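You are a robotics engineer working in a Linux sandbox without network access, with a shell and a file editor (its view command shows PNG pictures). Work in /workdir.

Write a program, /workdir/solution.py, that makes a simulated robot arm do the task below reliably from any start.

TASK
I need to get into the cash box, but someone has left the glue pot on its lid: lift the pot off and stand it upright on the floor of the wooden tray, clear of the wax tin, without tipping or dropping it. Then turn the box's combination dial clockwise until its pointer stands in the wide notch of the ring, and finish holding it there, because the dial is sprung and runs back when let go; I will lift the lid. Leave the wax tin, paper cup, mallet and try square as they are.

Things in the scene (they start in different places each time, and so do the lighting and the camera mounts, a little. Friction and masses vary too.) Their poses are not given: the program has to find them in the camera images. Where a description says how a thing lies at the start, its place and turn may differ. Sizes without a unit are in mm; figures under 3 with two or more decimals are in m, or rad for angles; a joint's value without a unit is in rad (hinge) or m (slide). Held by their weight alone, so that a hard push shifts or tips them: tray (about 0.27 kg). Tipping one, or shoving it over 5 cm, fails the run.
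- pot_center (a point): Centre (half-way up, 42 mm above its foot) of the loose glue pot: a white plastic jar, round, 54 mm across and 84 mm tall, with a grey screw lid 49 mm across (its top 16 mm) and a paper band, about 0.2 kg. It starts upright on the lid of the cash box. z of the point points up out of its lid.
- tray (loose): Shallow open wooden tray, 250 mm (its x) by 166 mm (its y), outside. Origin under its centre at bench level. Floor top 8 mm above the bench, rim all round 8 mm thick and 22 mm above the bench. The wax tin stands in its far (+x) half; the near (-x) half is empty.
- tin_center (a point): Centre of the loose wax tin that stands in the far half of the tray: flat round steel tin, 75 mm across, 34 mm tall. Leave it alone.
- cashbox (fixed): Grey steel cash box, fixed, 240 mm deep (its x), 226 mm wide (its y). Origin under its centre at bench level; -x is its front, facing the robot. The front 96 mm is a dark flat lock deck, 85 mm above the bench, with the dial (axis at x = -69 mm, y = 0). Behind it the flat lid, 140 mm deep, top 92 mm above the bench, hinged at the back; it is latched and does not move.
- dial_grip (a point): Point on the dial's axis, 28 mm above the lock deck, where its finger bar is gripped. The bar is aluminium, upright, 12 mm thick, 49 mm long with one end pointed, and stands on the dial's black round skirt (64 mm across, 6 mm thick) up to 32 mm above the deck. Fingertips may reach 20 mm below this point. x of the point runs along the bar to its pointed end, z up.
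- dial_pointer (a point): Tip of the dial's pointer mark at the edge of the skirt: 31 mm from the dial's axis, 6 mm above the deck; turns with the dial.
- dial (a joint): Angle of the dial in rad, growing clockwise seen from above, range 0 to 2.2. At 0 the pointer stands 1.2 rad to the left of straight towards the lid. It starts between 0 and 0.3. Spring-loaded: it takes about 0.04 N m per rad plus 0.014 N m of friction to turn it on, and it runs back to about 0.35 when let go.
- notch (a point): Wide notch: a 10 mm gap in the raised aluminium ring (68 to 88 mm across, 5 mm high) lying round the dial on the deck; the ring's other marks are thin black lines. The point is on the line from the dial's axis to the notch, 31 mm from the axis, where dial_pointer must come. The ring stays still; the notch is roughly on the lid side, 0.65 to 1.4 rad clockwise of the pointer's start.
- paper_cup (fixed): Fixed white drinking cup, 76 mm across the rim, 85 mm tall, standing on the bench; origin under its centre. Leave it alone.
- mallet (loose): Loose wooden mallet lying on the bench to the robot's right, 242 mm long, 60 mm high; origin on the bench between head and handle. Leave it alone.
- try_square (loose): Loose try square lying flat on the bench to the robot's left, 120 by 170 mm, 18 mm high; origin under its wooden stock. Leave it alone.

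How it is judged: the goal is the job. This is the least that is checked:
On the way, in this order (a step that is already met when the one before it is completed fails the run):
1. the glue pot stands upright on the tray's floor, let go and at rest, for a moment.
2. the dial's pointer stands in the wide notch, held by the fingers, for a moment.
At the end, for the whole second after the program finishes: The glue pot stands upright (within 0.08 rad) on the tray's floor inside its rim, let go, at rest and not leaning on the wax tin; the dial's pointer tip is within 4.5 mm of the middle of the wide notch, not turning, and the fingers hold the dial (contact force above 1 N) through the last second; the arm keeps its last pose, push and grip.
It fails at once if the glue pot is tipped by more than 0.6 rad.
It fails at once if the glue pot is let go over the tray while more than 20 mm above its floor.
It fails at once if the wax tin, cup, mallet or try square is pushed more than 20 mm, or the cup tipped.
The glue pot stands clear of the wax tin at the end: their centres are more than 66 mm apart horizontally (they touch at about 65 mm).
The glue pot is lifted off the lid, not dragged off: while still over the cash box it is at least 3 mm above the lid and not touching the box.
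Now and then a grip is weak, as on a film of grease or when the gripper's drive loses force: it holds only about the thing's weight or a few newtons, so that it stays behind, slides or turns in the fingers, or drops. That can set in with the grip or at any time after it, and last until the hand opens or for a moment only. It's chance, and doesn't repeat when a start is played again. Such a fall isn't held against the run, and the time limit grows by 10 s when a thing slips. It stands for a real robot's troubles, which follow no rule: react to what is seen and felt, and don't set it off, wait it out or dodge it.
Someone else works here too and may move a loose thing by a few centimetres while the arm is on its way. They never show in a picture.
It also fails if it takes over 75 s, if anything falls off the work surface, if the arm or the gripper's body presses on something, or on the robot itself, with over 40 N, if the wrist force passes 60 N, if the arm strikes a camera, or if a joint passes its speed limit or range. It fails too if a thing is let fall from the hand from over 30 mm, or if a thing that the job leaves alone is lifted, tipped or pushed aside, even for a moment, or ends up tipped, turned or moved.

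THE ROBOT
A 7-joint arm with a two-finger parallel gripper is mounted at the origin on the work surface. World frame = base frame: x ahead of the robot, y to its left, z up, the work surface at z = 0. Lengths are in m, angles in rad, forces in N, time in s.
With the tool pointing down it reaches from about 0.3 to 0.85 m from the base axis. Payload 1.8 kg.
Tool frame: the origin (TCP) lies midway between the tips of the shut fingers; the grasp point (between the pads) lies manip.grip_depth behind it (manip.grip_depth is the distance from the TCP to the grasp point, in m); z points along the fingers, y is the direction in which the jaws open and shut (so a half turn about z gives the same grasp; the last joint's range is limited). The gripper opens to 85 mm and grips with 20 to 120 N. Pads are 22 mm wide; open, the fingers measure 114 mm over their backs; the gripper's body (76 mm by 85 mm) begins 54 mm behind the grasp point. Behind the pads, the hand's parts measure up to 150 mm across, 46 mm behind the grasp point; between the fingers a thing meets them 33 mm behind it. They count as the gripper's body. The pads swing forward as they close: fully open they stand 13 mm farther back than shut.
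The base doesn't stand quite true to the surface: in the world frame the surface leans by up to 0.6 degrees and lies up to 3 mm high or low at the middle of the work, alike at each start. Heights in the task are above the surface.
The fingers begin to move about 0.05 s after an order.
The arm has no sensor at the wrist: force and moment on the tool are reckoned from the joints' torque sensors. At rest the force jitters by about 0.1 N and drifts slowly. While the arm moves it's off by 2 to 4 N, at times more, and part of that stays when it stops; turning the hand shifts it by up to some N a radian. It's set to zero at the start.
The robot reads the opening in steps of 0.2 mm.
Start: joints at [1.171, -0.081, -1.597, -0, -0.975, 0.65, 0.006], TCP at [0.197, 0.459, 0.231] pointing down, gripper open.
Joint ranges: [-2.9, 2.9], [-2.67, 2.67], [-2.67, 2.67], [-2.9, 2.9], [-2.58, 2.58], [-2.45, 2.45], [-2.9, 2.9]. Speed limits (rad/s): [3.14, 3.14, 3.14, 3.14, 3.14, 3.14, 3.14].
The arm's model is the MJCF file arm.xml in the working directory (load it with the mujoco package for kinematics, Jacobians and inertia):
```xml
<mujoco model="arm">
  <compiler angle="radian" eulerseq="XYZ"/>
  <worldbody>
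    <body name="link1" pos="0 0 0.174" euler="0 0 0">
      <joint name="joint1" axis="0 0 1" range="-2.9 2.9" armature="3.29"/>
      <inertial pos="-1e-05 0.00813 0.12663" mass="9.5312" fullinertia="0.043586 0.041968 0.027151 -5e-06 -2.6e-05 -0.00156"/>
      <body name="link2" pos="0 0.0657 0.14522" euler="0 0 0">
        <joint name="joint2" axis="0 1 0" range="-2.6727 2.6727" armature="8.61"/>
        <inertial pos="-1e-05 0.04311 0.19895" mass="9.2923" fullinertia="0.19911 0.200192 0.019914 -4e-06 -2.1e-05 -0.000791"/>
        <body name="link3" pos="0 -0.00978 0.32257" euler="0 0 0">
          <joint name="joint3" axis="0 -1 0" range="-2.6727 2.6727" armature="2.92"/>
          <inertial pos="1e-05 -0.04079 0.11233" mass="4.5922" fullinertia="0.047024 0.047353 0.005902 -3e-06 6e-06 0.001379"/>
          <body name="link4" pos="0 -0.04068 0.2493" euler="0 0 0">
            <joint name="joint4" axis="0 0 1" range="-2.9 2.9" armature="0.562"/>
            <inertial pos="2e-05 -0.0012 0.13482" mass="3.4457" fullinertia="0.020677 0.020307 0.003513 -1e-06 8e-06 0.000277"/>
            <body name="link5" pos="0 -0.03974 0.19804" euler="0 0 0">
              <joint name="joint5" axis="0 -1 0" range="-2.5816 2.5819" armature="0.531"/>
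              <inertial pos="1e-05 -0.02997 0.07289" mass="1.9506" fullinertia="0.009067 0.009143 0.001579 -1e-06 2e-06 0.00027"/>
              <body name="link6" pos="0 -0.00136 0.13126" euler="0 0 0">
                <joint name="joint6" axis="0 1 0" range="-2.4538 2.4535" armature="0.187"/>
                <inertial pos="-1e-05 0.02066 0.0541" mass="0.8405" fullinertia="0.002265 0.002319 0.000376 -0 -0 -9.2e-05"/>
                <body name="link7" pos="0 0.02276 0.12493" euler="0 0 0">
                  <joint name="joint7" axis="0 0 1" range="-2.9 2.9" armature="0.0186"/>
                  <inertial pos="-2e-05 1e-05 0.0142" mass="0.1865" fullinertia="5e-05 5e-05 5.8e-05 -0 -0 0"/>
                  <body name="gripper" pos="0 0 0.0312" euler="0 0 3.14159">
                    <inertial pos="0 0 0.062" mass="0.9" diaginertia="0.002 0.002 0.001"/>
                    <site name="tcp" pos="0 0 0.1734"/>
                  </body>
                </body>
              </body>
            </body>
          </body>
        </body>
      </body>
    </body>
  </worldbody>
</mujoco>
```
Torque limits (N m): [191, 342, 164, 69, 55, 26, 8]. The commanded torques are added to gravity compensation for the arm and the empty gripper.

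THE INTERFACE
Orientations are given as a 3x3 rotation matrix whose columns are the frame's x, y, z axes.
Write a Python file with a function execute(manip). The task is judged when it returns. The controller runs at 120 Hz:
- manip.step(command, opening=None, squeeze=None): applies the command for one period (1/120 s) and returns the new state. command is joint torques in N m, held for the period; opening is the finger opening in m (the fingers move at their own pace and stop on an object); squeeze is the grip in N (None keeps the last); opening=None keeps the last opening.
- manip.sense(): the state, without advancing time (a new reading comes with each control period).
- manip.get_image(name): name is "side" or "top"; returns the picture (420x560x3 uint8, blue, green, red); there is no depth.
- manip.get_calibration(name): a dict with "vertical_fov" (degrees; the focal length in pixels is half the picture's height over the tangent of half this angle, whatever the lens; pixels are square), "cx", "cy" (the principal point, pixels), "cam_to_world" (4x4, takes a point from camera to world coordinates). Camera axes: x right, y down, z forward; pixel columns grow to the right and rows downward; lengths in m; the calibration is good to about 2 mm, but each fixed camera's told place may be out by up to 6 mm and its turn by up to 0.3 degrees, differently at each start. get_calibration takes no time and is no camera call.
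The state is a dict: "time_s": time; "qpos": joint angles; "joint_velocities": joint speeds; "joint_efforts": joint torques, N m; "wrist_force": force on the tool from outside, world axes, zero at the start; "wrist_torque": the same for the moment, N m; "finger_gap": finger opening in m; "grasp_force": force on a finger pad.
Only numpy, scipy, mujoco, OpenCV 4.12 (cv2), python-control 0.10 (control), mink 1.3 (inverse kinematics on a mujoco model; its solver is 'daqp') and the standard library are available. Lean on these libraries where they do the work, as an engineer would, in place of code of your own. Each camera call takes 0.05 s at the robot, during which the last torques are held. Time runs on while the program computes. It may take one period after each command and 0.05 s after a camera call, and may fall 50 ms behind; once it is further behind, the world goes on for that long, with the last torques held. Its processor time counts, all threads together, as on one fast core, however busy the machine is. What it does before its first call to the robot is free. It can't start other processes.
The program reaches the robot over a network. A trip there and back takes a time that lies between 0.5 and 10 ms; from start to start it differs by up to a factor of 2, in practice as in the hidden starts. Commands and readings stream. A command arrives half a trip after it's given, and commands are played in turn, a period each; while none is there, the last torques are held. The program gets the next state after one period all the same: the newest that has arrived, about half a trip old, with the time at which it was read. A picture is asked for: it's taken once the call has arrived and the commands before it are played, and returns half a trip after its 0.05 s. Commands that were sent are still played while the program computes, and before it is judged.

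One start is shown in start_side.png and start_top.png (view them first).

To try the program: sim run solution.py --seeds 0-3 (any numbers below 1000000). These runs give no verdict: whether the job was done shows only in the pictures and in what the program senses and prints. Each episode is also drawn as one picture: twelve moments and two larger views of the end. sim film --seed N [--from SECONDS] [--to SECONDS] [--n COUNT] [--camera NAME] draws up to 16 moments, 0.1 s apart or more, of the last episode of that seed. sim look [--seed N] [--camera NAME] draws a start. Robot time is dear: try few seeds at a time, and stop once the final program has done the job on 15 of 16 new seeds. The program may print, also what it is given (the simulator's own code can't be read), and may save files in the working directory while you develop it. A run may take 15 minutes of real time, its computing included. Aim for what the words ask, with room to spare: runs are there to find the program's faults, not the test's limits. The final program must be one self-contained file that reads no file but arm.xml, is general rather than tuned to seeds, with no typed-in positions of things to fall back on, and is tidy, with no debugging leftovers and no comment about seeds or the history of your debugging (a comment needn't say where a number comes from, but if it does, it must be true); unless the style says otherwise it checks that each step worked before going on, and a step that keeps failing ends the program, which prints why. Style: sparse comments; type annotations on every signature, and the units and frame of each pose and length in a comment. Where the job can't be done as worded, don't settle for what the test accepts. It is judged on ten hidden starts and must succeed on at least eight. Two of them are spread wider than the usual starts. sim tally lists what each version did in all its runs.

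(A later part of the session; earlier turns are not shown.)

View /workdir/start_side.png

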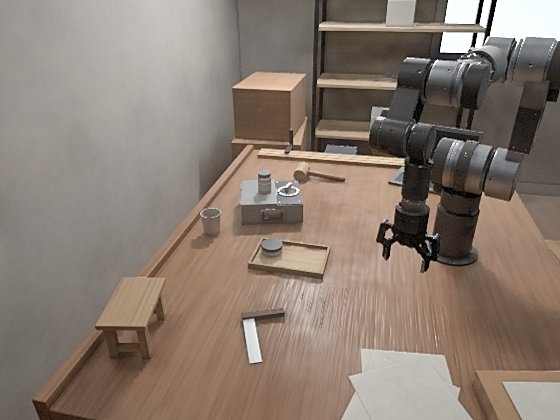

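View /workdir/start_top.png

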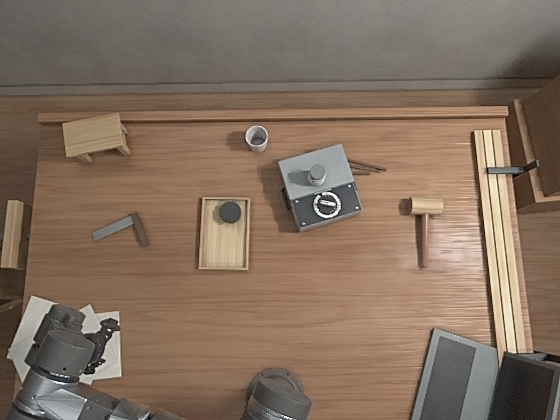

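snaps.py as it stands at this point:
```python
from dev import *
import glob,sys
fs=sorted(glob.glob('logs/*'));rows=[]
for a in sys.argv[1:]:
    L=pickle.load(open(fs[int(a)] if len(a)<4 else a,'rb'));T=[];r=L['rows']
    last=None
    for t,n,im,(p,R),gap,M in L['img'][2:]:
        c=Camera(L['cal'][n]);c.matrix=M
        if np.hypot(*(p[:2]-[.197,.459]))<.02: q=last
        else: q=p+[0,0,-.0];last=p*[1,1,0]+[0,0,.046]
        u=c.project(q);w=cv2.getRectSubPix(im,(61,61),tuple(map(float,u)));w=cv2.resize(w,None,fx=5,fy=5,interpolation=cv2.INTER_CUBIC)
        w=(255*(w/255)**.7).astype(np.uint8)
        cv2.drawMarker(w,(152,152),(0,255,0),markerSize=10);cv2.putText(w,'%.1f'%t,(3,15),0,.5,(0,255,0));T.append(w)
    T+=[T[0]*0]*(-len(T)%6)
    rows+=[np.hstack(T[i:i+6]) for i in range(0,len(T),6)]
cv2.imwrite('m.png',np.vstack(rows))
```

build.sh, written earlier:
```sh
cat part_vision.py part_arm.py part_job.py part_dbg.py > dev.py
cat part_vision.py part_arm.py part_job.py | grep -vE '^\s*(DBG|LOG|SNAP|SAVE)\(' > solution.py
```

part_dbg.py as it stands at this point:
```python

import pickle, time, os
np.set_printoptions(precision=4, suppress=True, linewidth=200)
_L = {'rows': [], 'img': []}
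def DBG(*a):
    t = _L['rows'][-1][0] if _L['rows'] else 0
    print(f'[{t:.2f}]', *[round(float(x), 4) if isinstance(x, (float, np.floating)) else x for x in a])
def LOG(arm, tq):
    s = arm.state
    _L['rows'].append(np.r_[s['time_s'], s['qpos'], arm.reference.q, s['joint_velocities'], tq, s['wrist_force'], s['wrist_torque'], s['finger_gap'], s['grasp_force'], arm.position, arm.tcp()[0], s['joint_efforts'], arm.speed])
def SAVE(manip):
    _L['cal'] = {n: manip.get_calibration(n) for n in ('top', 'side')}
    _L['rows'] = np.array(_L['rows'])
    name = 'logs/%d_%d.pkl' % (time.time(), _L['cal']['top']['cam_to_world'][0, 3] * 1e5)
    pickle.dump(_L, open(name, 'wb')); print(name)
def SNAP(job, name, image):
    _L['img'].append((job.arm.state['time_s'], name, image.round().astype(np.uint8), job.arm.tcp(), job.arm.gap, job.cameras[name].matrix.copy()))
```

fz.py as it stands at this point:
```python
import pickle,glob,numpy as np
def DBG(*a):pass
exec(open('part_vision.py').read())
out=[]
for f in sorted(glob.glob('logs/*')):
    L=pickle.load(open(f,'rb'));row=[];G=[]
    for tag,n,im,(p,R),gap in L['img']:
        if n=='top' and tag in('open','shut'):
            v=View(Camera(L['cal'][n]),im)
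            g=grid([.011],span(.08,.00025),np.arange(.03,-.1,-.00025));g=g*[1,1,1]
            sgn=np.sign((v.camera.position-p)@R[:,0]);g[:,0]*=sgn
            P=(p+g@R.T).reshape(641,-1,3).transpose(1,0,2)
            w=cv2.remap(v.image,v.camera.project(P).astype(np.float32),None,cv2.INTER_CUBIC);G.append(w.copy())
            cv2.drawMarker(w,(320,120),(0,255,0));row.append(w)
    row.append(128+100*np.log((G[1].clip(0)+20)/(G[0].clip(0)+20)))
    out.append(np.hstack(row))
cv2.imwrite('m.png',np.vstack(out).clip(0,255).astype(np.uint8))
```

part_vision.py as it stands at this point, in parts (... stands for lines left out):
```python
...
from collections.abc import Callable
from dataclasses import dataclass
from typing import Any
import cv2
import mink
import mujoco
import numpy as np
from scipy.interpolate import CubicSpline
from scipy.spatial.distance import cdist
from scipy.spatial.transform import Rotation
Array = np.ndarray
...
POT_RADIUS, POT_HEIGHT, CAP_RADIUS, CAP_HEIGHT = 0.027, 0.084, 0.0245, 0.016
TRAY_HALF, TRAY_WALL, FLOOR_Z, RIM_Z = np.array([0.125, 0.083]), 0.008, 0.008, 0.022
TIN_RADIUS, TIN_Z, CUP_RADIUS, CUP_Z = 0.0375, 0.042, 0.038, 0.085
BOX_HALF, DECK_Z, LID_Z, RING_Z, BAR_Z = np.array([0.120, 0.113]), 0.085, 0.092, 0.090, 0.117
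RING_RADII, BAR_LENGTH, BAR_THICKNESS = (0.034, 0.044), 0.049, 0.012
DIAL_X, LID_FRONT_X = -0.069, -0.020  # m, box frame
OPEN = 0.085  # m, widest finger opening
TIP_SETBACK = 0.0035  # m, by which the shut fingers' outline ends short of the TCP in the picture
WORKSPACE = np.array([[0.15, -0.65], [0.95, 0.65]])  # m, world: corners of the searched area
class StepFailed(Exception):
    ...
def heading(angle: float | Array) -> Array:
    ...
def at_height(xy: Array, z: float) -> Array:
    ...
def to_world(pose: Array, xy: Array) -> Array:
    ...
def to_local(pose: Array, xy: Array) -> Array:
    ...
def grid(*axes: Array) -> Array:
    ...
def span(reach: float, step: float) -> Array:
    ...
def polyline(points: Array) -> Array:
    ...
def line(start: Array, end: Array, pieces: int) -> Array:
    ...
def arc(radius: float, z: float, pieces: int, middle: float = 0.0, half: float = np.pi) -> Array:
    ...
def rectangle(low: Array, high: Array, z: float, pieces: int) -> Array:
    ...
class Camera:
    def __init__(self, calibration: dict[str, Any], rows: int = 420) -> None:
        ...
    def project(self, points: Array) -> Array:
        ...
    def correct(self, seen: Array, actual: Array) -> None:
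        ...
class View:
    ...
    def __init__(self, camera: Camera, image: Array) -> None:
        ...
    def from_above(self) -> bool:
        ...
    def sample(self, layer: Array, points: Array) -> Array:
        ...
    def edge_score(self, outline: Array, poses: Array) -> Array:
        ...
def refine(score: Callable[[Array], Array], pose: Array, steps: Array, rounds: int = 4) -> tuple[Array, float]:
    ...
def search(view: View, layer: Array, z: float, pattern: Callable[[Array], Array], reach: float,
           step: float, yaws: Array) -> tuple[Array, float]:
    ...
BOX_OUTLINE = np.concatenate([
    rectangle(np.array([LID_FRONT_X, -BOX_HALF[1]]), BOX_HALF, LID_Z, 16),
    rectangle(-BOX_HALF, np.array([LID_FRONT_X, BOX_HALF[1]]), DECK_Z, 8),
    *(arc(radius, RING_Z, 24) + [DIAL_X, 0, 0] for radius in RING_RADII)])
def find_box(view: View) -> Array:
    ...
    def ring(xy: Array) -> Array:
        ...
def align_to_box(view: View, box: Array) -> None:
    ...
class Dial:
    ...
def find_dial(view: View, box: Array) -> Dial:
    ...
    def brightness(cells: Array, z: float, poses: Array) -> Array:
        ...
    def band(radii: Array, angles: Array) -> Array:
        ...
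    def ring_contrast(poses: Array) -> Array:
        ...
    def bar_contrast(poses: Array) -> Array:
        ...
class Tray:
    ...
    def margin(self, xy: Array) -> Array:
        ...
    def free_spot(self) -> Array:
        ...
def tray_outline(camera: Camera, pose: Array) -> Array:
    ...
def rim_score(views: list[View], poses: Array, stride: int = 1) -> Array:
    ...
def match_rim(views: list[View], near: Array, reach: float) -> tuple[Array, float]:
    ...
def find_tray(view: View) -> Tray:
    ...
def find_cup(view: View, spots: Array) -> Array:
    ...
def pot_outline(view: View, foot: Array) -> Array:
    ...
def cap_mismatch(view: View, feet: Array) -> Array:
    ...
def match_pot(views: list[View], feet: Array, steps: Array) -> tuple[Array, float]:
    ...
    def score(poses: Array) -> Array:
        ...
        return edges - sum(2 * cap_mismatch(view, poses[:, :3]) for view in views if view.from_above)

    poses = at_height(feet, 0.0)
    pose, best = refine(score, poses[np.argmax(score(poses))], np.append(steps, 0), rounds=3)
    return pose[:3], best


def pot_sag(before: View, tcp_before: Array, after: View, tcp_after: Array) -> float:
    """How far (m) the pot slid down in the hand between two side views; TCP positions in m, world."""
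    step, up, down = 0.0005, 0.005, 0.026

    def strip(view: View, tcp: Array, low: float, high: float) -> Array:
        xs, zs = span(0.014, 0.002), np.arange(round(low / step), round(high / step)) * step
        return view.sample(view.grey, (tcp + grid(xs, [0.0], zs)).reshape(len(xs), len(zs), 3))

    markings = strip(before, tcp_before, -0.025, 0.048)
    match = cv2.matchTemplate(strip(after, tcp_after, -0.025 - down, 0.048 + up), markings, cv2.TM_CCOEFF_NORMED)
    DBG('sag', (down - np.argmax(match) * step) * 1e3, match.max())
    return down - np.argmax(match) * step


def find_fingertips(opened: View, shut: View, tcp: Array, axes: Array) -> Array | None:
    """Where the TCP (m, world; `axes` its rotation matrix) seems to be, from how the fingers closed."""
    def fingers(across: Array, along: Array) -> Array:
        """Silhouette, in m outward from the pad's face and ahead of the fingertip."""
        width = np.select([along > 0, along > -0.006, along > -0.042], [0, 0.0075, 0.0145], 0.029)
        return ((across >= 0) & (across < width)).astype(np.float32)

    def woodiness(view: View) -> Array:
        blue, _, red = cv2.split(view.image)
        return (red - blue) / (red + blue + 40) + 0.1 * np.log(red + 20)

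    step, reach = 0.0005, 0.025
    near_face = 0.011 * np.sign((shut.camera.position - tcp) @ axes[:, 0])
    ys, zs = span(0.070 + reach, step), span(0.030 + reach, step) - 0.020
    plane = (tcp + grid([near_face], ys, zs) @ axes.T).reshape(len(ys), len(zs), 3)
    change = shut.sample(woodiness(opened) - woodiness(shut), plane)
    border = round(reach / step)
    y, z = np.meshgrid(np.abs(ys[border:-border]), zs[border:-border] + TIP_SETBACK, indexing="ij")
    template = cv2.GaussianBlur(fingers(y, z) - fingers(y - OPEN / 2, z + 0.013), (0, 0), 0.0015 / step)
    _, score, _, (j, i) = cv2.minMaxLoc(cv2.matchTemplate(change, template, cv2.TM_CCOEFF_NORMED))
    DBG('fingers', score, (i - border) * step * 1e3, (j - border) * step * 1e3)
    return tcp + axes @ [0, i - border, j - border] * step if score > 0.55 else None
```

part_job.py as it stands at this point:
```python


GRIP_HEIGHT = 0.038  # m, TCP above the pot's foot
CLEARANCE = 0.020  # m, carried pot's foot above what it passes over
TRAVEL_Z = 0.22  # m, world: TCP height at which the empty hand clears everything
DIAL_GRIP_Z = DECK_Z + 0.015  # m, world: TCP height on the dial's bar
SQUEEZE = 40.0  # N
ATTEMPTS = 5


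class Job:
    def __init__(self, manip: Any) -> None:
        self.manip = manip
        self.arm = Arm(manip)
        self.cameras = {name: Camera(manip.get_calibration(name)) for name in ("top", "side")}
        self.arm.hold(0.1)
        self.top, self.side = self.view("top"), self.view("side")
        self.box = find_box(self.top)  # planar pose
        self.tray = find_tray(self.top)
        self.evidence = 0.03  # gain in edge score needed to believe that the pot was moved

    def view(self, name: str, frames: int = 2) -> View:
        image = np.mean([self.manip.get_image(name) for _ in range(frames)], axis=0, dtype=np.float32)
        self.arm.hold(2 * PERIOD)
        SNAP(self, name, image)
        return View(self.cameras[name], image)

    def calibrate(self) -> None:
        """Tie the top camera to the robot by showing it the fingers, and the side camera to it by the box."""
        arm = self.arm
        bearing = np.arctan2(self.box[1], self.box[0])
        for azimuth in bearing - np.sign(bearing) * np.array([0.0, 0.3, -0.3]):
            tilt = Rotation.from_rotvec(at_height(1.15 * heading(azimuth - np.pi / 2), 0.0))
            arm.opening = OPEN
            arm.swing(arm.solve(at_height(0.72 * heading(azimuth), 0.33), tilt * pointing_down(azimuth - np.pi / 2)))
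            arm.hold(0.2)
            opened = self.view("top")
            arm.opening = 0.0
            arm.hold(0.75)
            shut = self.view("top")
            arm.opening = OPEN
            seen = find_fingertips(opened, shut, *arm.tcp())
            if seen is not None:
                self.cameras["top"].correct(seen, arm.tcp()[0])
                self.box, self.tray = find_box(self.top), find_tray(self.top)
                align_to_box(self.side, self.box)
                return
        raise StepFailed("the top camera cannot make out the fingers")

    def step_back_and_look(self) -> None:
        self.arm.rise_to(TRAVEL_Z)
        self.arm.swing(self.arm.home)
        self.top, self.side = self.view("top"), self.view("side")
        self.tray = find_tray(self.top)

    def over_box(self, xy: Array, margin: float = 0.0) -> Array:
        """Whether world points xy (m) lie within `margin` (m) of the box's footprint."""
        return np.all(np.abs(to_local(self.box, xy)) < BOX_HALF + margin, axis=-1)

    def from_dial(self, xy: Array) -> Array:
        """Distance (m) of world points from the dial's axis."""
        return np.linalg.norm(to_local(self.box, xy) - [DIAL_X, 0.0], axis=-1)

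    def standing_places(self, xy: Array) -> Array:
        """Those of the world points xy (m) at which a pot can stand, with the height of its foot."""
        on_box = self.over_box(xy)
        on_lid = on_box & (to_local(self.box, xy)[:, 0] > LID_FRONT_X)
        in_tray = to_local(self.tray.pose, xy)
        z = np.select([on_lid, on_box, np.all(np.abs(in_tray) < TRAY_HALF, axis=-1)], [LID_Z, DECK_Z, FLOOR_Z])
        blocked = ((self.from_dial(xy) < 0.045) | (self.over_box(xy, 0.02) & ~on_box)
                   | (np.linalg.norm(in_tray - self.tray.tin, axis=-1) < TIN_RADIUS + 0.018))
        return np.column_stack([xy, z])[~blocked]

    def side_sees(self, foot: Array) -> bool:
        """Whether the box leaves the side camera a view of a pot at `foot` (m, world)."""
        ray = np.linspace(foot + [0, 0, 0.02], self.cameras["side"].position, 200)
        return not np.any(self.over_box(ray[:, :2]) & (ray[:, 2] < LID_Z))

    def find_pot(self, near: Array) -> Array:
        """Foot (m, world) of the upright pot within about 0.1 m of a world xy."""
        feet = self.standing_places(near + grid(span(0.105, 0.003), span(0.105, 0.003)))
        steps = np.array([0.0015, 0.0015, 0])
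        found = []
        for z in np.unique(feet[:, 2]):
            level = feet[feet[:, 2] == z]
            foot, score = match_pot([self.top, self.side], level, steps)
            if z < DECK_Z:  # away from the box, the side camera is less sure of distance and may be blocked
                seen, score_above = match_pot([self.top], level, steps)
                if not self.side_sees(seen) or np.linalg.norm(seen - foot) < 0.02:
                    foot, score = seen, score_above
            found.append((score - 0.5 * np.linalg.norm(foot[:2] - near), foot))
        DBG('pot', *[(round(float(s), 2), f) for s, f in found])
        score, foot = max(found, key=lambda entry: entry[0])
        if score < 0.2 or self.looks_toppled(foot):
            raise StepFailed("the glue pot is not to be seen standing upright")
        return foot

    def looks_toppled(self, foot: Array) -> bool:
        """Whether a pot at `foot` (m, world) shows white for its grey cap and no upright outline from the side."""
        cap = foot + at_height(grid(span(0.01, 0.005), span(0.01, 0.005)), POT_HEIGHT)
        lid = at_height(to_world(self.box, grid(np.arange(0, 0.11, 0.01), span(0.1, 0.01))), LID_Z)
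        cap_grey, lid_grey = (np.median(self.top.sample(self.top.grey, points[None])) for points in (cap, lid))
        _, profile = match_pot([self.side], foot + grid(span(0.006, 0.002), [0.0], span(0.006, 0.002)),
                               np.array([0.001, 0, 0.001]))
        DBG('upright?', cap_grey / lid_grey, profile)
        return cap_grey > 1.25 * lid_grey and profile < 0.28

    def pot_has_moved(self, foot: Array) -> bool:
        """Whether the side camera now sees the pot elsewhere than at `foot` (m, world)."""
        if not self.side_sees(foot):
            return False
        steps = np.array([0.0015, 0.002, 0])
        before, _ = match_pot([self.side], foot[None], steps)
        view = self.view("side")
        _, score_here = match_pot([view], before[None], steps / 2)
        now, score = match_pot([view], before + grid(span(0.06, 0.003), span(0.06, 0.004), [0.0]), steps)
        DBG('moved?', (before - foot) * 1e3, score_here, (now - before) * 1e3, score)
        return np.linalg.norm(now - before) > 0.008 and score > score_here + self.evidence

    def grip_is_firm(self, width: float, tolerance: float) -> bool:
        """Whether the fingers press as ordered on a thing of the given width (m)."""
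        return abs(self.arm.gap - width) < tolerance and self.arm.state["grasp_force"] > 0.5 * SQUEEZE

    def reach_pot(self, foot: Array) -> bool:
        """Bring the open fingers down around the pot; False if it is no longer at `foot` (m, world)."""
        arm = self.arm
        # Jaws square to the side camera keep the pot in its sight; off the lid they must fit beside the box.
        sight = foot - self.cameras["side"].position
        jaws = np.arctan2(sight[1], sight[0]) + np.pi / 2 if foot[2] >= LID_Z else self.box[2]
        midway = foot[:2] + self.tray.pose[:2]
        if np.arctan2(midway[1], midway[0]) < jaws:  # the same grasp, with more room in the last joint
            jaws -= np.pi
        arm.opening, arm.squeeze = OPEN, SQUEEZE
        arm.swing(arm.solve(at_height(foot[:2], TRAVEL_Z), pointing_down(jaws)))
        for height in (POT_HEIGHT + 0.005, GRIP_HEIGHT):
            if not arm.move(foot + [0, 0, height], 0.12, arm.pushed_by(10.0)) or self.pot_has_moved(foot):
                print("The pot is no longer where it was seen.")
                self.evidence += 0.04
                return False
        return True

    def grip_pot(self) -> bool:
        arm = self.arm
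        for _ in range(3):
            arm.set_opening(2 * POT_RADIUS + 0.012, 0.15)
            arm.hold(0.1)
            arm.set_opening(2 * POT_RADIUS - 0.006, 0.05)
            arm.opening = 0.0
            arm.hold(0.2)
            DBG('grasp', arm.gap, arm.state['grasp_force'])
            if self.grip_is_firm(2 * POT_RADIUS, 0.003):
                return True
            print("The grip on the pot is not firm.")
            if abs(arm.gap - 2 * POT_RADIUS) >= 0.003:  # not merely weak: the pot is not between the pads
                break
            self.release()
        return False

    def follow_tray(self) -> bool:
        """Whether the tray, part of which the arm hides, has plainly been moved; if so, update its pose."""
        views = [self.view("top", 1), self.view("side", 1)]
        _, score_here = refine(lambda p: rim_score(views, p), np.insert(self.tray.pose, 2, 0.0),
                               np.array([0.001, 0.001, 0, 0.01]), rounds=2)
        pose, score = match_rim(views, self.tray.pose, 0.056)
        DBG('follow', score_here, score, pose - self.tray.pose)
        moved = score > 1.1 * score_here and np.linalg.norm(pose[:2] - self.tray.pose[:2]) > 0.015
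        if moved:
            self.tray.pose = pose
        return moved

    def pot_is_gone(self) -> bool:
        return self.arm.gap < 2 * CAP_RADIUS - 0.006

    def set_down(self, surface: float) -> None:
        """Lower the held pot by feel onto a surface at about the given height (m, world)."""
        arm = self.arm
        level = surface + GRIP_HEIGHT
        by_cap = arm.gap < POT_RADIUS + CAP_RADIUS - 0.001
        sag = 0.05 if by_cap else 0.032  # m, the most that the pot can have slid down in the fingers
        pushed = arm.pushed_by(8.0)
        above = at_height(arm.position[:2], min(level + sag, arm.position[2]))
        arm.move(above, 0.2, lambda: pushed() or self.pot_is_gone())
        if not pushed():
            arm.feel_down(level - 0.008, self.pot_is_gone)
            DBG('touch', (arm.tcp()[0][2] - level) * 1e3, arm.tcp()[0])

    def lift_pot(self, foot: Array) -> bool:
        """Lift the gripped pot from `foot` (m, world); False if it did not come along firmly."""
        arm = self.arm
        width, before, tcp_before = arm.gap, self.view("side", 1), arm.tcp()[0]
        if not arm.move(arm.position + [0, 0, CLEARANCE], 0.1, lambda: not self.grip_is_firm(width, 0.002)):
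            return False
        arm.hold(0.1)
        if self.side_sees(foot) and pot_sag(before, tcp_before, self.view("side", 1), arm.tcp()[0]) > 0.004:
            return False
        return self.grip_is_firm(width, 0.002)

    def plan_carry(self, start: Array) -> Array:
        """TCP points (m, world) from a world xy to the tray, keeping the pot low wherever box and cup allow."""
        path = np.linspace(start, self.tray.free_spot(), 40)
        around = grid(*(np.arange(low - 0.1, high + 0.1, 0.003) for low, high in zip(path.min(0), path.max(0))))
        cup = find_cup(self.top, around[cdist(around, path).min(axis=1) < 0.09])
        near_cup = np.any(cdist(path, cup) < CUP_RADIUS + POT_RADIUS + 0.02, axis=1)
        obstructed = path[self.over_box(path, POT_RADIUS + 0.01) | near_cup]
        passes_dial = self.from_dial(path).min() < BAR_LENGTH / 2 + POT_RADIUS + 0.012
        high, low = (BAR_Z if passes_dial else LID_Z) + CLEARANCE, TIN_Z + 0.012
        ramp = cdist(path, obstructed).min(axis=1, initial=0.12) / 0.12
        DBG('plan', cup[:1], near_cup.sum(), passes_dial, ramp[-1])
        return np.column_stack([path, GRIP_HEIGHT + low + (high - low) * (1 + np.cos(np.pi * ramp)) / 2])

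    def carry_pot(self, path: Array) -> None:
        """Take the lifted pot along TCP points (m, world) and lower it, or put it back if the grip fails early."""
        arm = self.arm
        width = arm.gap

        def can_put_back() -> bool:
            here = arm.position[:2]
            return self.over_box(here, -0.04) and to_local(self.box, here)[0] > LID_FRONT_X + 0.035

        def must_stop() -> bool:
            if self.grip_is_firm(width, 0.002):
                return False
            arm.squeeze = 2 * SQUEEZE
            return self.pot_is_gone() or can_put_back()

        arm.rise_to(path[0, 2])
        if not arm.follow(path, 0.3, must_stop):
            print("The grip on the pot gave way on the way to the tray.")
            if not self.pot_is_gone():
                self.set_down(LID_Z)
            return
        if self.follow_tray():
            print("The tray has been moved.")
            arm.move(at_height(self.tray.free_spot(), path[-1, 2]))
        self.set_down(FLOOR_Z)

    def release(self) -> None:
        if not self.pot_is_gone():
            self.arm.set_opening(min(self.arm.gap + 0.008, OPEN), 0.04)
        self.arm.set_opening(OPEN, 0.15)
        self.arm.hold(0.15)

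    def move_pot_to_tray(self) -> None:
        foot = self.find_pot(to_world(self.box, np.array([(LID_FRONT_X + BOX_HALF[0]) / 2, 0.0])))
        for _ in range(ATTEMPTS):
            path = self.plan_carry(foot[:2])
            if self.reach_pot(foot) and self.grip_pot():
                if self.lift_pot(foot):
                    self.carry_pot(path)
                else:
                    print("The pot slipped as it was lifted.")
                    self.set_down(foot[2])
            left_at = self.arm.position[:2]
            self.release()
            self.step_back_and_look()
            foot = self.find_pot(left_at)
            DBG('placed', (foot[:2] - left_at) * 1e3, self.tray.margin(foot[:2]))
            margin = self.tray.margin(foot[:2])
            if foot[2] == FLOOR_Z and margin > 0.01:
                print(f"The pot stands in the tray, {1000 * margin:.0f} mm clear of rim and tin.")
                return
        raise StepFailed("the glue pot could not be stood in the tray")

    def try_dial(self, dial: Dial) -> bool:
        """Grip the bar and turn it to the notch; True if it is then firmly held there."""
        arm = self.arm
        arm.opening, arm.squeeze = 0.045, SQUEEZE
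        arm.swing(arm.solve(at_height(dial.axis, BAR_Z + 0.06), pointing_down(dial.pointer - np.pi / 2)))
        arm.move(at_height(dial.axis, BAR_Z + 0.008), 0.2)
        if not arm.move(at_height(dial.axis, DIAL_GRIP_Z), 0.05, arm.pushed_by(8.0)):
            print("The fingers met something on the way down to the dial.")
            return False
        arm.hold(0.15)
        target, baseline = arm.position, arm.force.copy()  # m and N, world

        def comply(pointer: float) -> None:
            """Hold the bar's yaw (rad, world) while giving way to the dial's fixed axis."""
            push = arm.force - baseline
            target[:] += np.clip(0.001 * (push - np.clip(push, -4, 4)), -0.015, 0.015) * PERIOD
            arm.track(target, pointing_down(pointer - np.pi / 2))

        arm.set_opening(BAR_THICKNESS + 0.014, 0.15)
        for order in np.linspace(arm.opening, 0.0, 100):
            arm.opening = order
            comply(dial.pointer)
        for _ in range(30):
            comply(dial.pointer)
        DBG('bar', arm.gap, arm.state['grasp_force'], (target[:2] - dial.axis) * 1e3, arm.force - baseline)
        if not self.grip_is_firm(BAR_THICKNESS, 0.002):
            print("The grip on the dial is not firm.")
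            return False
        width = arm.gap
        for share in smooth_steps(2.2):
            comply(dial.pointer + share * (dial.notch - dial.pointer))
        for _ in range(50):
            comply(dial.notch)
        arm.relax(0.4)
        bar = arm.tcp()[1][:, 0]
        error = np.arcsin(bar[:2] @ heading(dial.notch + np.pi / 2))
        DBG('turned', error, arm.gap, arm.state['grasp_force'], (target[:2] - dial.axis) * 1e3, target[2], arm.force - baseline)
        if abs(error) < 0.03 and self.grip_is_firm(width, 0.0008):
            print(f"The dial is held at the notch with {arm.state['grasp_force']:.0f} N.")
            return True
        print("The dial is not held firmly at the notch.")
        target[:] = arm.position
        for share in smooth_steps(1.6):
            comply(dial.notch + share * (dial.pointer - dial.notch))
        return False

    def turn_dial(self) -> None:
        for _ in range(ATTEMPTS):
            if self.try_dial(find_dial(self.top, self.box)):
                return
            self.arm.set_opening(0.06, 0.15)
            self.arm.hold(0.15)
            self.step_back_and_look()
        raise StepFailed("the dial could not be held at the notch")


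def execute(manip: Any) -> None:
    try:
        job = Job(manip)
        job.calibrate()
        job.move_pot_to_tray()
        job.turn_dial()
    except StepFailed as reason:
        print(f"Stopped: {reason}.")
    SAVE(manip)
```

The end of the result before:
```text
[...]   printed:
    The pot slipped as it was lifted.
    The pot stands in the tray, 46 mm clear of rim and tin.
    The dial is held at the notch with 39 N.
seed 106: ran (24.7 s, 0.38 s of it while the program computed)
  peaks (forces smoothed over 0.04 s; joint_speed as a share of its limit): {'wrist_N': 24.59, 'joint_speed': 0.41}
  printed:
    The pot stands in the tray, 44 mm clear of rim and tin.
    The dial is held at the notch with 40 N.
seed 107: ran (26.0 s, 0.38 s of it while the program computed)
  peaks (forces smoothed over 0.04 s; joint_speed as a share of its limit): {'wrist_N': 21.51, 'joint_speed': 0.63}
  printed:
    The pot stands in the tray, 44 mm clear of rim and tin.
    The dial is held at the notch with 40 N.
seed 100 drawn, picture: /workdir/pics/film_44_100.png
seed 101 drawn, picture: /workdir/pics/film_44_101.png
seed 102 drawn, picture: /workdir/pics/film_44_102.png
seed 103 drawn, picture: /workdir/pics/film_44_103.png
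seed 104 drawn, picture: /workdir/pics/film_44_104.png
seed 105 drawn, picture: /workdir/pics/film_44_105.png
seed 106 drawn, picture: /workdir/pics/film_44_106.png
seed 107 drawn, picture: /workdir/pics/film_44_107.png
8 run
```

```bash
cd /workdir; sim film --seed 104 --from 0 --to 24 --n 16 --camera side; sim film --seed 104 --from 24.3 --to 24.3 --n 1 --camera top; sim film --seed 105 --from 6.5 --to 10.5 --n 16 --camera side; ls -t pics | head -4
```

View /workdir/pics/film_44_104.png

```text
picture: /workdir/pics/part_1_104.png
picture: /workdir/pics/part_2_104.png
picture: /workdir/pics/part_3_105.png
part_3_105.png
part_2_104.png
part_1_104.png
film_44_107.png
```

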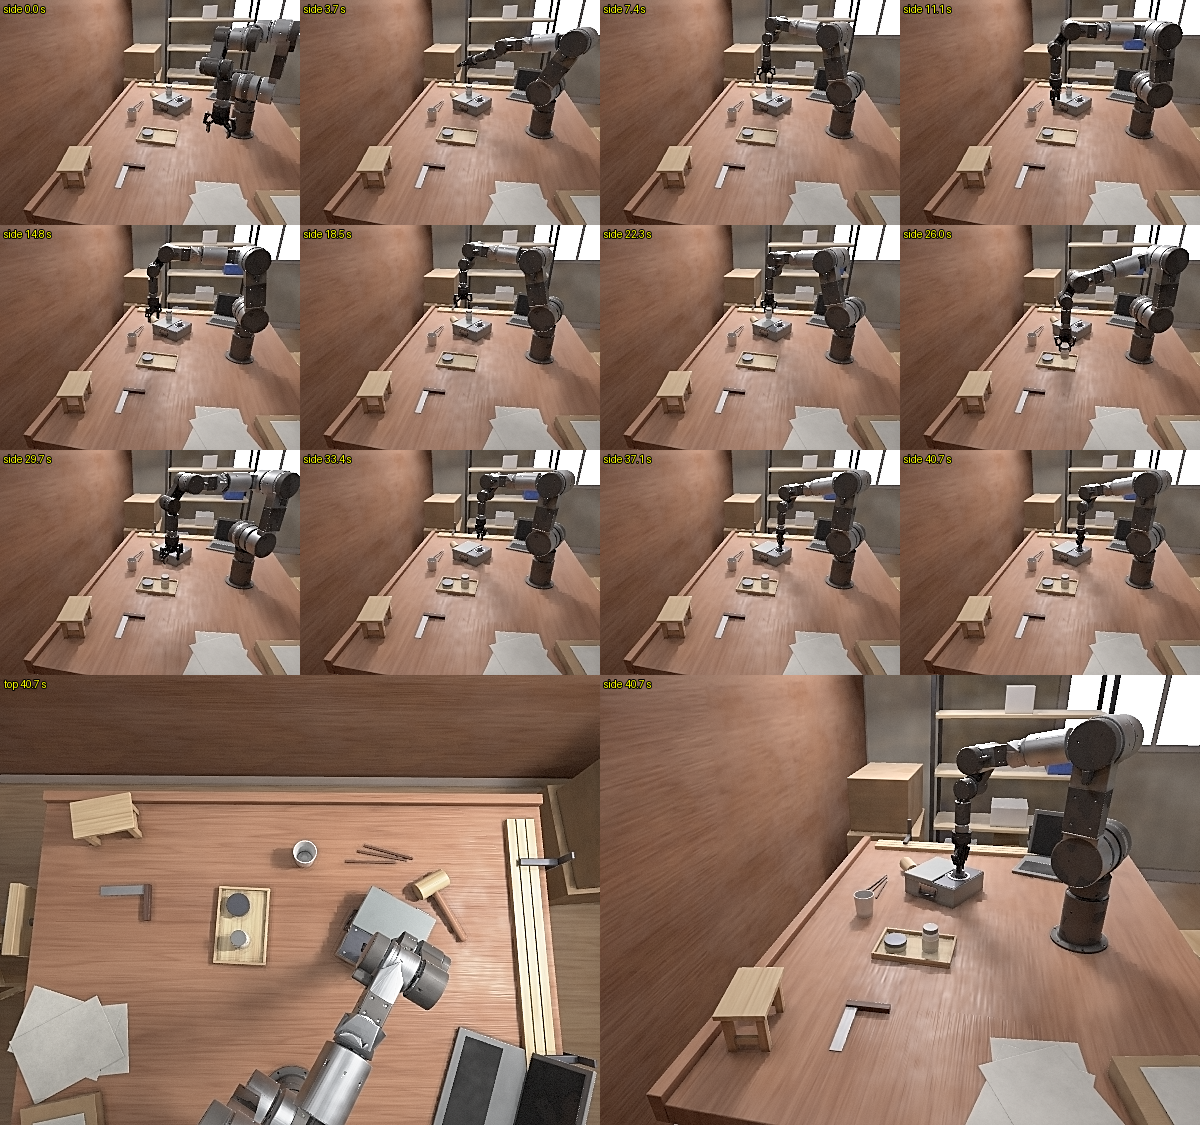

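```bash
cd /workdir; mv logs/* old/; sed 's/^    SAVE(manip)/    job.view("side",4); SAVE(manip)/' dev.py > inj.py; sim run inj.py --seeds 104-105 | grep -vE "box 0|tray 0"; python snaps.py 0 1
```

View /workdir/m.png

```text
seed 104: ran (40.92 s, 0.5 s of it while the program computed)
  peaks (forces smoothed over 0.04 s; joint_speed as a share of its limit): {'wrist_N': 21.08, 'joint_speed': 0.64}
  printed:
    [4.06] fingers 0.9156 -3.5 -8.5
    [4.06] align 0.503 [-1.5  3. ]
    [4.06] pot (-0.3, array([ 0.6425, -0.425 ,  0.    ])) (-0.07, array([ 0.4599, -0.299 ,  0.085 ])) (0.34, array([ 0.5244, -0.3492,  0.092 ]))
    [4.06] upright? 0.9987 0.4285
    [4.06] plan [[ 0.4285 -0.2692]] 5 False 1.0
    [6.34] moved? [-0.75 -5.5   0.  ] 0.4548 [-5.25 44.5   0.  ] 0.5391
    The pot is no longer where it was seen.
    [9.74] pot (-0.55, array([ 0.5817, -0.4201,  0.    ])) (-0.07, array([ 0.4182, -0.3151,  0.085 ])) (0.35, array([ 0.5251, -0.35  ,  0.092 ]))
    [9.74] upright? 1.0019 0.4296
    [9.74] placed [ 0.75 -0.75] -0.4598
    [9.74] plan [[ 0.4285 -0.27  ]] 6 False 1.0
    [13.09] moved? [-1.875 -4.     0.   ] 0.457 [-4.875 44.     0.   ] 0.5432
    The pot is no longer where it was seen.
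    [16.48] pot (-0.55, array([ 0.5817, -0.4197,  0.    ])) (-0.08, array([ 0.4167, -0.3158,  0.085 ])) (0.36, array([ 0.5251, -0.35  ,  0.092 ]))
    [16.48] upright? 1.0004 0.4285
    [16.48] placed [0. 0.] -0.4599
    [16.48] plan [[ 0.4285 -0.27  ]] 6 False 1.0
    [19.83] moved? [-1.875 -4.     0.   ] 0.4572 [-4.875 43.5    0.   ] 0.5394
    [20.76] moved? [-1.875 -4.     0.   ] 0.4418 [-2.625  7.5    0.   ] 0.4495
    [21.57] grasp 0.0525 42.538
    [22.18] sag 1.5 0.9661
    [25.62] follow 0.4157 0.4388 [-0.0087  0.0128  0.03  ]
    [27.62] touch -1.1753 [0.4805 0.1605 0.0448]
    [31.00] pot (-0.87, array([0.3718, 0.2135, 0.    ])) (0.47, array([0.476 , 0.1625, 0.008 ]))
    [31.00] upright? 0.7546 0.6073
    [31.00] placed [-4.5   2.25] 0.0384
    The pot stands in the tray, 38 mm clear of rim and tin.
    [31.00] dial 0.5788 0.7732 notch 0.14 ptr 1.1225 turn 0.9825 [-1.375  0.25 ]
    [36.37] bar 0.0112 38.9155 [-0.     2.301] [-3.7033  4.774   0.6437]
    [39.38] turned 0.0006 0.011 38.9478 [-0.6137  4.122 ] 0.1012 [-1.7381  3.0099 -6.0348]
    The dial is held at the notch with 39 N.
    logs/1799219209_34571.pkl
seed 105: ran (26.63 s, 0.36 s of it while the program computed)
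  peaks (forces smoothed over 0.04 s; joint_speed as a share of its limit): {'wrist_N': 20.18, 'joint_speed': 0.63}
  printed:
    [3.87] fingers 0.9221 -10.0 2.5
    [3.87] align 0.4844 [-3.625  3.25 ]
    [3.87] pot (-0.78, array([ 0.6292, -0.3215,  0.    ])) (0.04, array([ 0.4477, -0.1201,  0.085 ])) (0.51, array([ 0.5369, -0.2427,  0.092 ]))
    [3.87] upright? 0.9201 0.6826
    [3.87] plan [[ 0.436  -0.2077]] 0 False 1.0
    [5.94] moved? [-2.25 -1.5   0.  ] 0.67 [0.375 0.    0.   ] 0.6699
    [6.87] moved? [-2.25 -1.5   0.  ] 0.6537 [ 0.75 -1.    0.  ] 0.6537
    [7.68] grasp 0.0523 42.4357
    [8.30] sag 1.5 0.9781
    [11.41] follow 0.4781 0.4781 [-0.0025 -0.0015  0.015 ]
    [13.38] touch -0.7234 [0.4279 0.2036 0.0453]
    [16.85] pot (-0.71, array([0.4614, 0.3091, 0.    ])) (0.48, array([0.4306, 0.2048, 0.008 ]))
    [16.85] upright? 0.73 0.5567
    [16.85] placed [2.625 1.5  ] 0.045
    The pot stands in the tray, 45 mm clear of rim and tin.
    [16.85] dial 0.6628 0.7905 notch -0.1 ptr 1.0 turn 1.1 [-0.5 -0.5]
    [22.08] bar 0.0112 39.6111 [-0.  0.] [-3.3091  3.747   6.2234]
    [25.10] turned 0.0016 0.011 38.9321 [-0.      0.1767] 0.102 [-2.3798 -3.1156 -4.6199]
    The dial is held at the notch with 39 N.
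    logs/1799219198_31808.pkl
seed 104 drawn, picture: /workdir/pics/film_46_104.png
seed 105 drawn, picture: /workdir/pics/film_46_105.png
2 run
```

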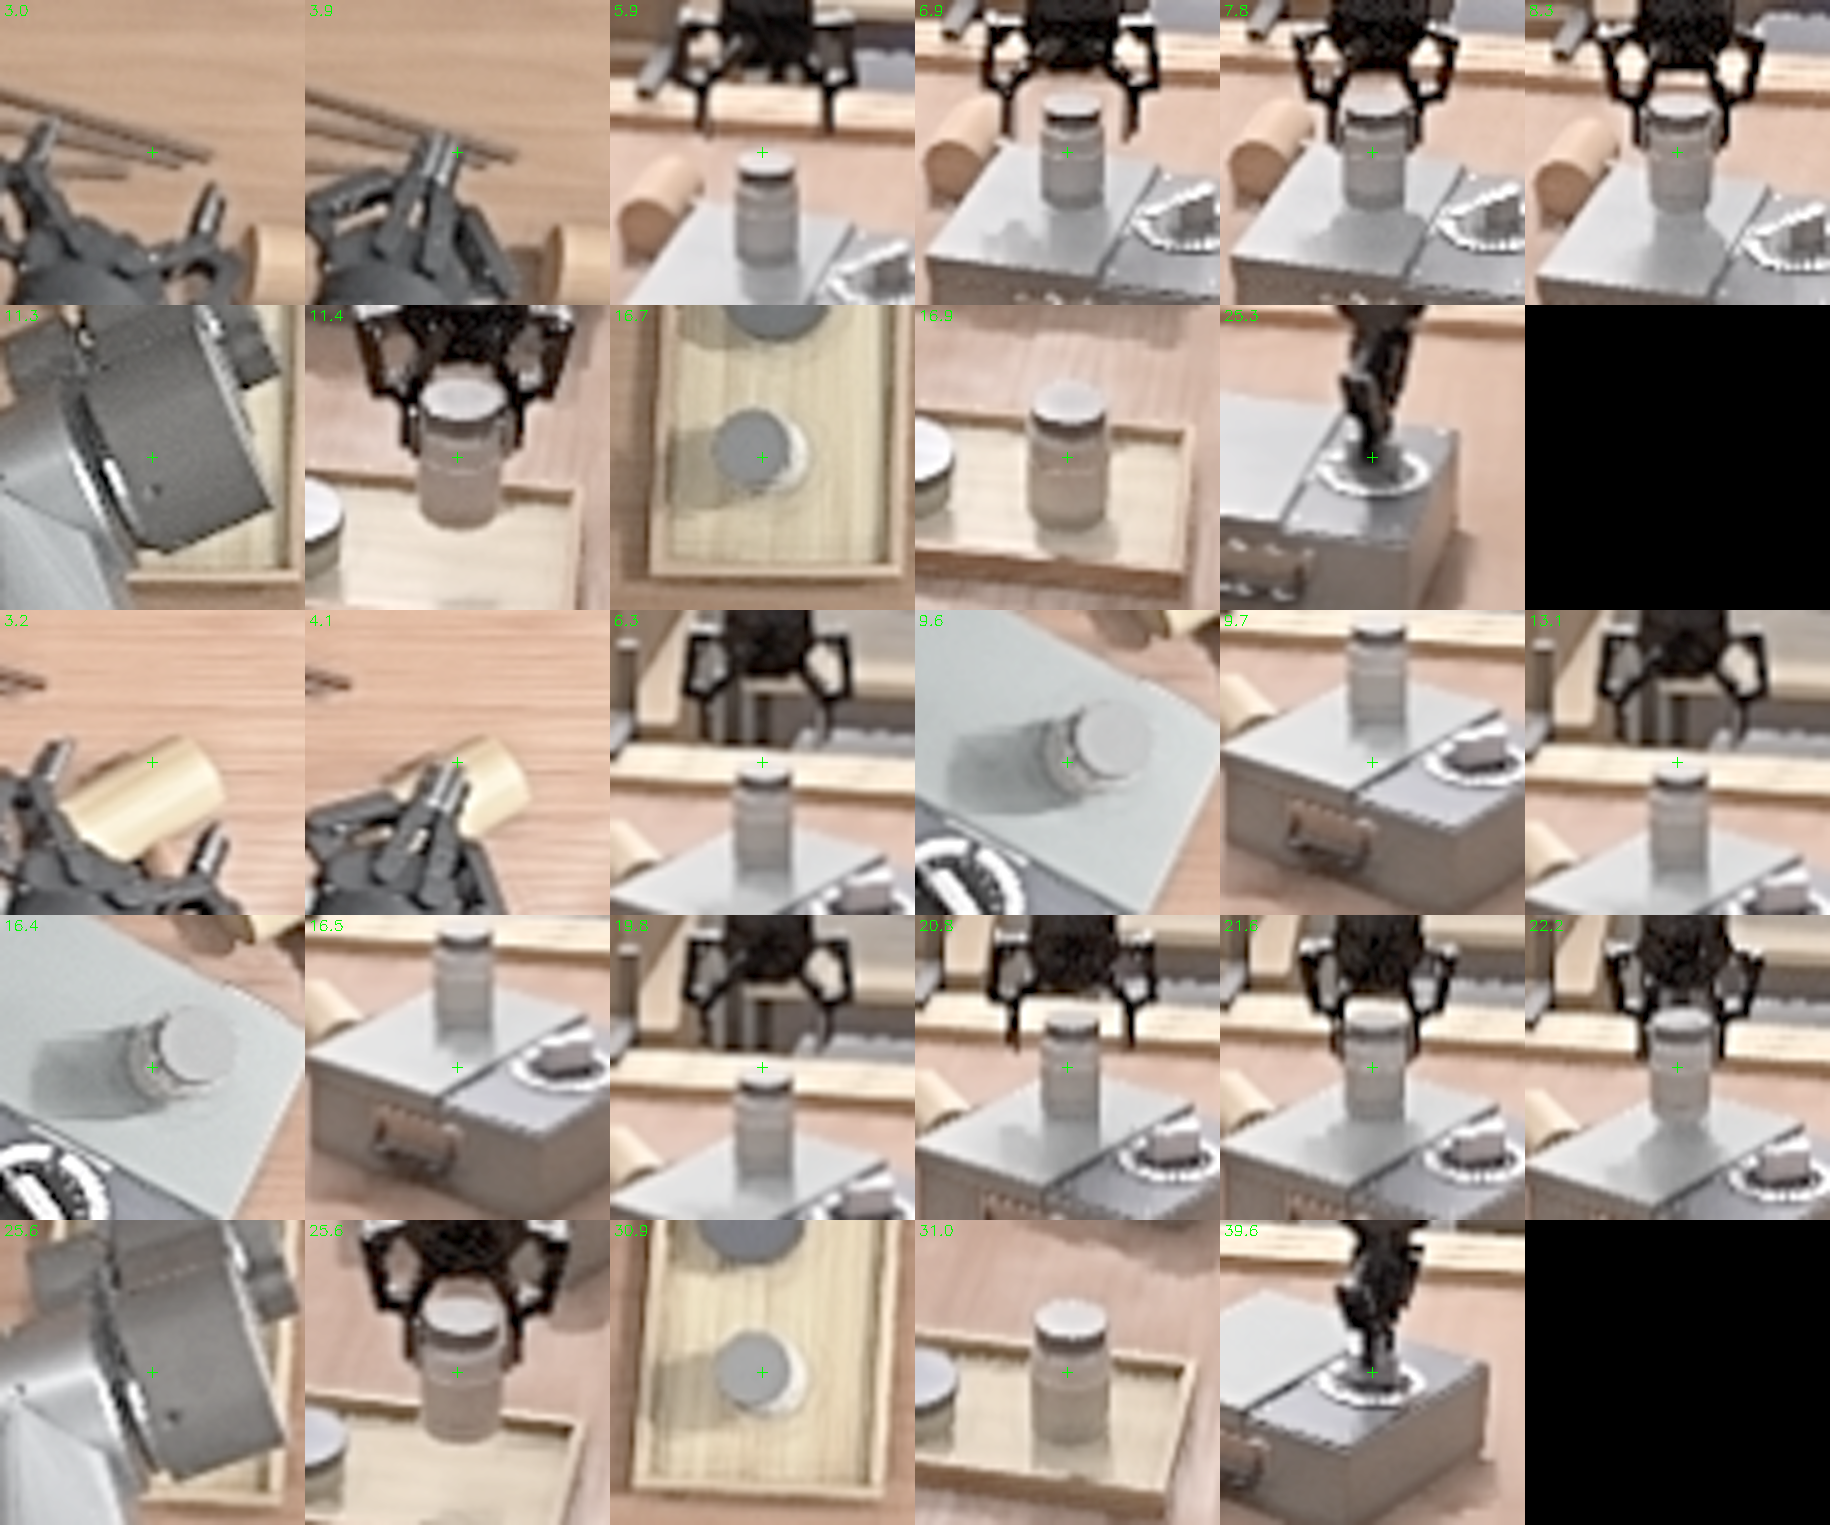

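```bash
cd /workdir; python - <<'E'
def rep(s,a,b):
    assert a in s,a
    return s.replace(a,b)
s=open('part_vision.py').read()
a=s.index('def pot_sag(');b=s.index('def find_fingertips')
s=s[:a]+'''def patch_shift(before: View, seen: Array, after: View, expected: Array, half: Array, reach: Array) -> Array:
    """Offset from `expected` of the upright patch that was centred at `seen` (both m, world) in the side view.

    The patch's `half` size, the `reach` of the search and the result are in m along world x and z.
    """
    step = 0.0005

    def patch(view: View, centre: Array, size: Array) -> Array:
        xs, zs = span(size[0], step), span(size[1], step)
        return view.sample(view.grey, (centre + grid(xs, [0.0], zs)).reshape(len(xs), len(zs), 3))

    match = cv2.matchTemplate(patch(after, expected, half + reach), patch(before, seen, half), cv2.TM_CCOEFF_NORMED)
    DBG('shift', (np.array(np.unravel_index(np.argmax(match), match.shape)) * step - reach) * 1e3, match.max(), match[match.shape[0] // 2, match.shape[1] // 2])
    return np.array(np.unravel_index(np.argmax(match), match.shape)) * step - reach


'''+s[b:]
open('part_vision.py','w').write(s)
s=open('part_job.py').read()
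a=s.index("        if not self.side_sees(foot):\n            return False\n        steps");b=s.index('    def grip_is_firm')
s=s[:a]+'''        if not (self.watch_pot and self.side_sees(foot)):
            return False
        centre = foot + [0, 0, 0.048]
        shift = patch_shift(self.side, centre, self.view("side"), centre,
                            half=np.array([0.029, 0.044]), reach=np.array([0.06, 0.03]))
        return bool(np.any(np.abs(shift) > [0.004, 0.0022]))

'''+s[b:]
s=rep(s,'''        if self.side_sees(foot) and pot_sag(before, tcp_before, self.view("side", 1), arm.tcp()[0]) > 0.004:
            return False
        return self.grip_is_firm(width, 0.002)
''','''        markings = np.array([0, 0, 0.012])  # m, world axes: from the TCP to the middle of band and cap
        _, rise = patch_shift(before, tcp_before + markings, self.view("side", 1), arm.tcp()[0] + markings,
                              half=np.array([0.014, 0.036]), reach=np.array([0.0, 0.024]))
        return self.grip_is_firm(width, 0.002) and (rise > -0.0045 or not self.side_sees(foot))
''')
s=rep(s,"        self.evidence = 0.03  # gain in edge score needed to believe that the pot was moved\n","        self.watch_pot = True  # off for one attempt after the side camera raised a false alarm\n")
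s=rep(s,"                self.evidence += 0.04\n","")
s=rep(s,'''            if self.reach_pot(foot) and self.grip_pot():''','''            reached = self.reach_pot(foot)
            if reached and self.grip_pot():''')
s=rep(s,'''            foot = self.find_pot(left_at)
''','''            foot = self.find_pot(left_at)
            self.watch_pot = reached or np.linalg.norm(foot[:2] - left_at) > 0.004
''')
open('part_job.py','w').write(s)
E
sh build.sh; cat > an7.py <<'E'
import dev
from dev import *
import glob
np.set_printoptions(precision=1)
dev.DBG=lambda *a:print(a[1],'%.2f/%.2f'%a[2:],end='  ') if a[0]=='shift' else None
for f in sorted(glob.glob('old/*'))[2:]+sorted(glob.glob('logs/*')):
    L=pickle.load(open(f,'rb'));I=L['img']
    def V(i):
        c=Camera(L['cal'][i[1]]);c.matrix=[j for j in I if j[1]==i[1]][-1][5];return View(c,i[2])
    sv=[i for i in I if i[1]=='side'];J=Job.__new__(Job);J.top=V(I[0]);J.side=V(sv[0]);J.cameras={'side':J.side.camera};J.box=find_box(J.top);J.tray=find_tray(J.top);J.watch_pot=True
    foot=J.find_pot(to_world(J.box,np.array([.05,0])));print(f[-9:],end=' ')
    for i in sv[1:]:
        if i[4]>.08 and i[3][0][2]<.2 and i[3][0][2]>.1:
            J.view=lambda n:V(i);print('t%.0f'%i[0],'MOVED' if J.pot_has_moved(foot) else '',end=' | ')
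    H=[i for i in sv if .05<i[4]<.055];m=np.array([0,0,.012])
    for a,b in zip(H,H[1:]):
        if .3<b[0]-a[0]<.8:
            print('lift',end='');[patch_shift(V(a),a[3][0]+m,V(c),b[3][0]+m,np.array([.014,.036]),np.array([0,.024])) for c in(b,a)]
    print()
E
python an7.py
```

```text
31217.pkl [0. 0.] 0.97/0.97  t5  | [ 0.5 -0.5] 0.85/0.84  t6  | 
32962.pkl [0. 0.] 1.00/1.00  t6  | [0. 0.] 1.00/1.00  t7  | 
33664.pkl [0. 0.] 0.99/0.99  t5  | [0. 0.] 0.98/0.98  t6  | 
32210.pkl [ 0.5 -0.5] 0.98/0.98  t5  | [-0.5  0.5] 0.85/0.85  t5  | 
31323.pkl [0. 0.] 1.00/1.00  t7  | [0. 0.] 1.00/1.00  t7  | [ 3.5 -0.5] 0.99/0.86  t15  | [ 3.5 -0.5] 0.99/0.86  t16  | 
32361.pkl [0. 0.] 1.00/1.00  t6  | [0. 0.] 0.99/0.99  t7  | [4. 0.] 0.95/0.81  t14 MOVED | [3.5 0. ] 0.98/0.85  t15  | [8. 0.] 0.95/0.59  t22 MOVED | [ 8.  -0.5] 0.97/0.62  t22 MOVED | 
30893.pkl [0. 0.] 1.00/1.00  t5  | [0. 0.] 0.99/0.99  t6  | 
34927.pkl [0. 0.] 0.99/0.99  t7  | [0. 0.] 0.99/0.99  t7  | 
32254.pkl [0. 0.] 0.98/0.98  t5  | [0. 0.] 0.96/0.96  t6  | lift[0. 0.] 0.92/0.92  [  0. -15.] 0.99/0.03  
34411.pkl [0. 0.] 1.00/1.00  t6  | [0. 0.] 1.00/1.00  t7  | lift[0.  1.5] 0.99/0.97  [  0.  -16.5] 1.00/-0.04  
34900.pkl [0. 0.] 1.00/1.00  t6  | [0. 0.] 1.00/1.00  t7  | lift[0.  2.5] 0.99/0.91  [  0.  -14.5] 1.00/0.21  
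31915.pkl [0. 0.] 1.00/1.00  t6  | [0. 0.] 0.99/0.99  t7  | lift[0. 2.] 0.97/0.90  [  0. -15.] 1.00/-0.27  
33174.pkl [0. 0.] 0.99/0.99  t5  | [-1.5  0.5] 0.76/0.74  t6  | lift[0. 0.] 0.94/0.94  [  0. -15.] 1.00/-0.09  
34647.pkl [0. 0.] 0.99/0.99  t5  | [0.  0.5] 0.94/0.94  t6  | lift[0.  1.5] 0.91/0.88  [  0.  -14.5] 1.00/-0.17  
32210.pkl [0. 0.] 0.98/0.98  t5  | [0.  0.5] 0.90/0.90  t6  | lift[0.  2.5] 0.92/0.83  [  0. -15.] 1.00/0.00  lift[0. 2.] 0.94/0.89  [  0.  -15.5] 0.99/-0.13  
34927.pkl [0. 0.] 1.00/1.00  t6  | [0.  0.5] 0.97/0.97  t7  | [ 0.  10.5] 0.80/0.45  t13 MOVED | [ 0. 10.] 0.82/0.48  t19 MOVED | [ 0. 10.] 0.79/0.47  t20 MOVED | lift[0.  2.5] 0.93/0.82  [  0.  -14.5] 0.99/0.18  lift[0.  2.5] 0.90/0.79  [  0.  -14.5] 0.99/-0.43  
31808.pkl [0. 0.] 1.00/1.00  t6  | [0. 0.] 0.99/0.99  t7  | lift[ 0.  -1.5] 0.98/0.94  [  0. -18.] 1.00/-0.10  
34571.pkl [0. 0.] 1.00/1.00  t6  | [0. 0.] 1.00/1.00  t13  | [0. 0.] 1.00/1.00  t20  | [0.  0.5] 0.98/0.98  t21  | lift[ 0.  -1.5] 0.97/0.94  [  0.  -17.5] 1.00/-0.27
```

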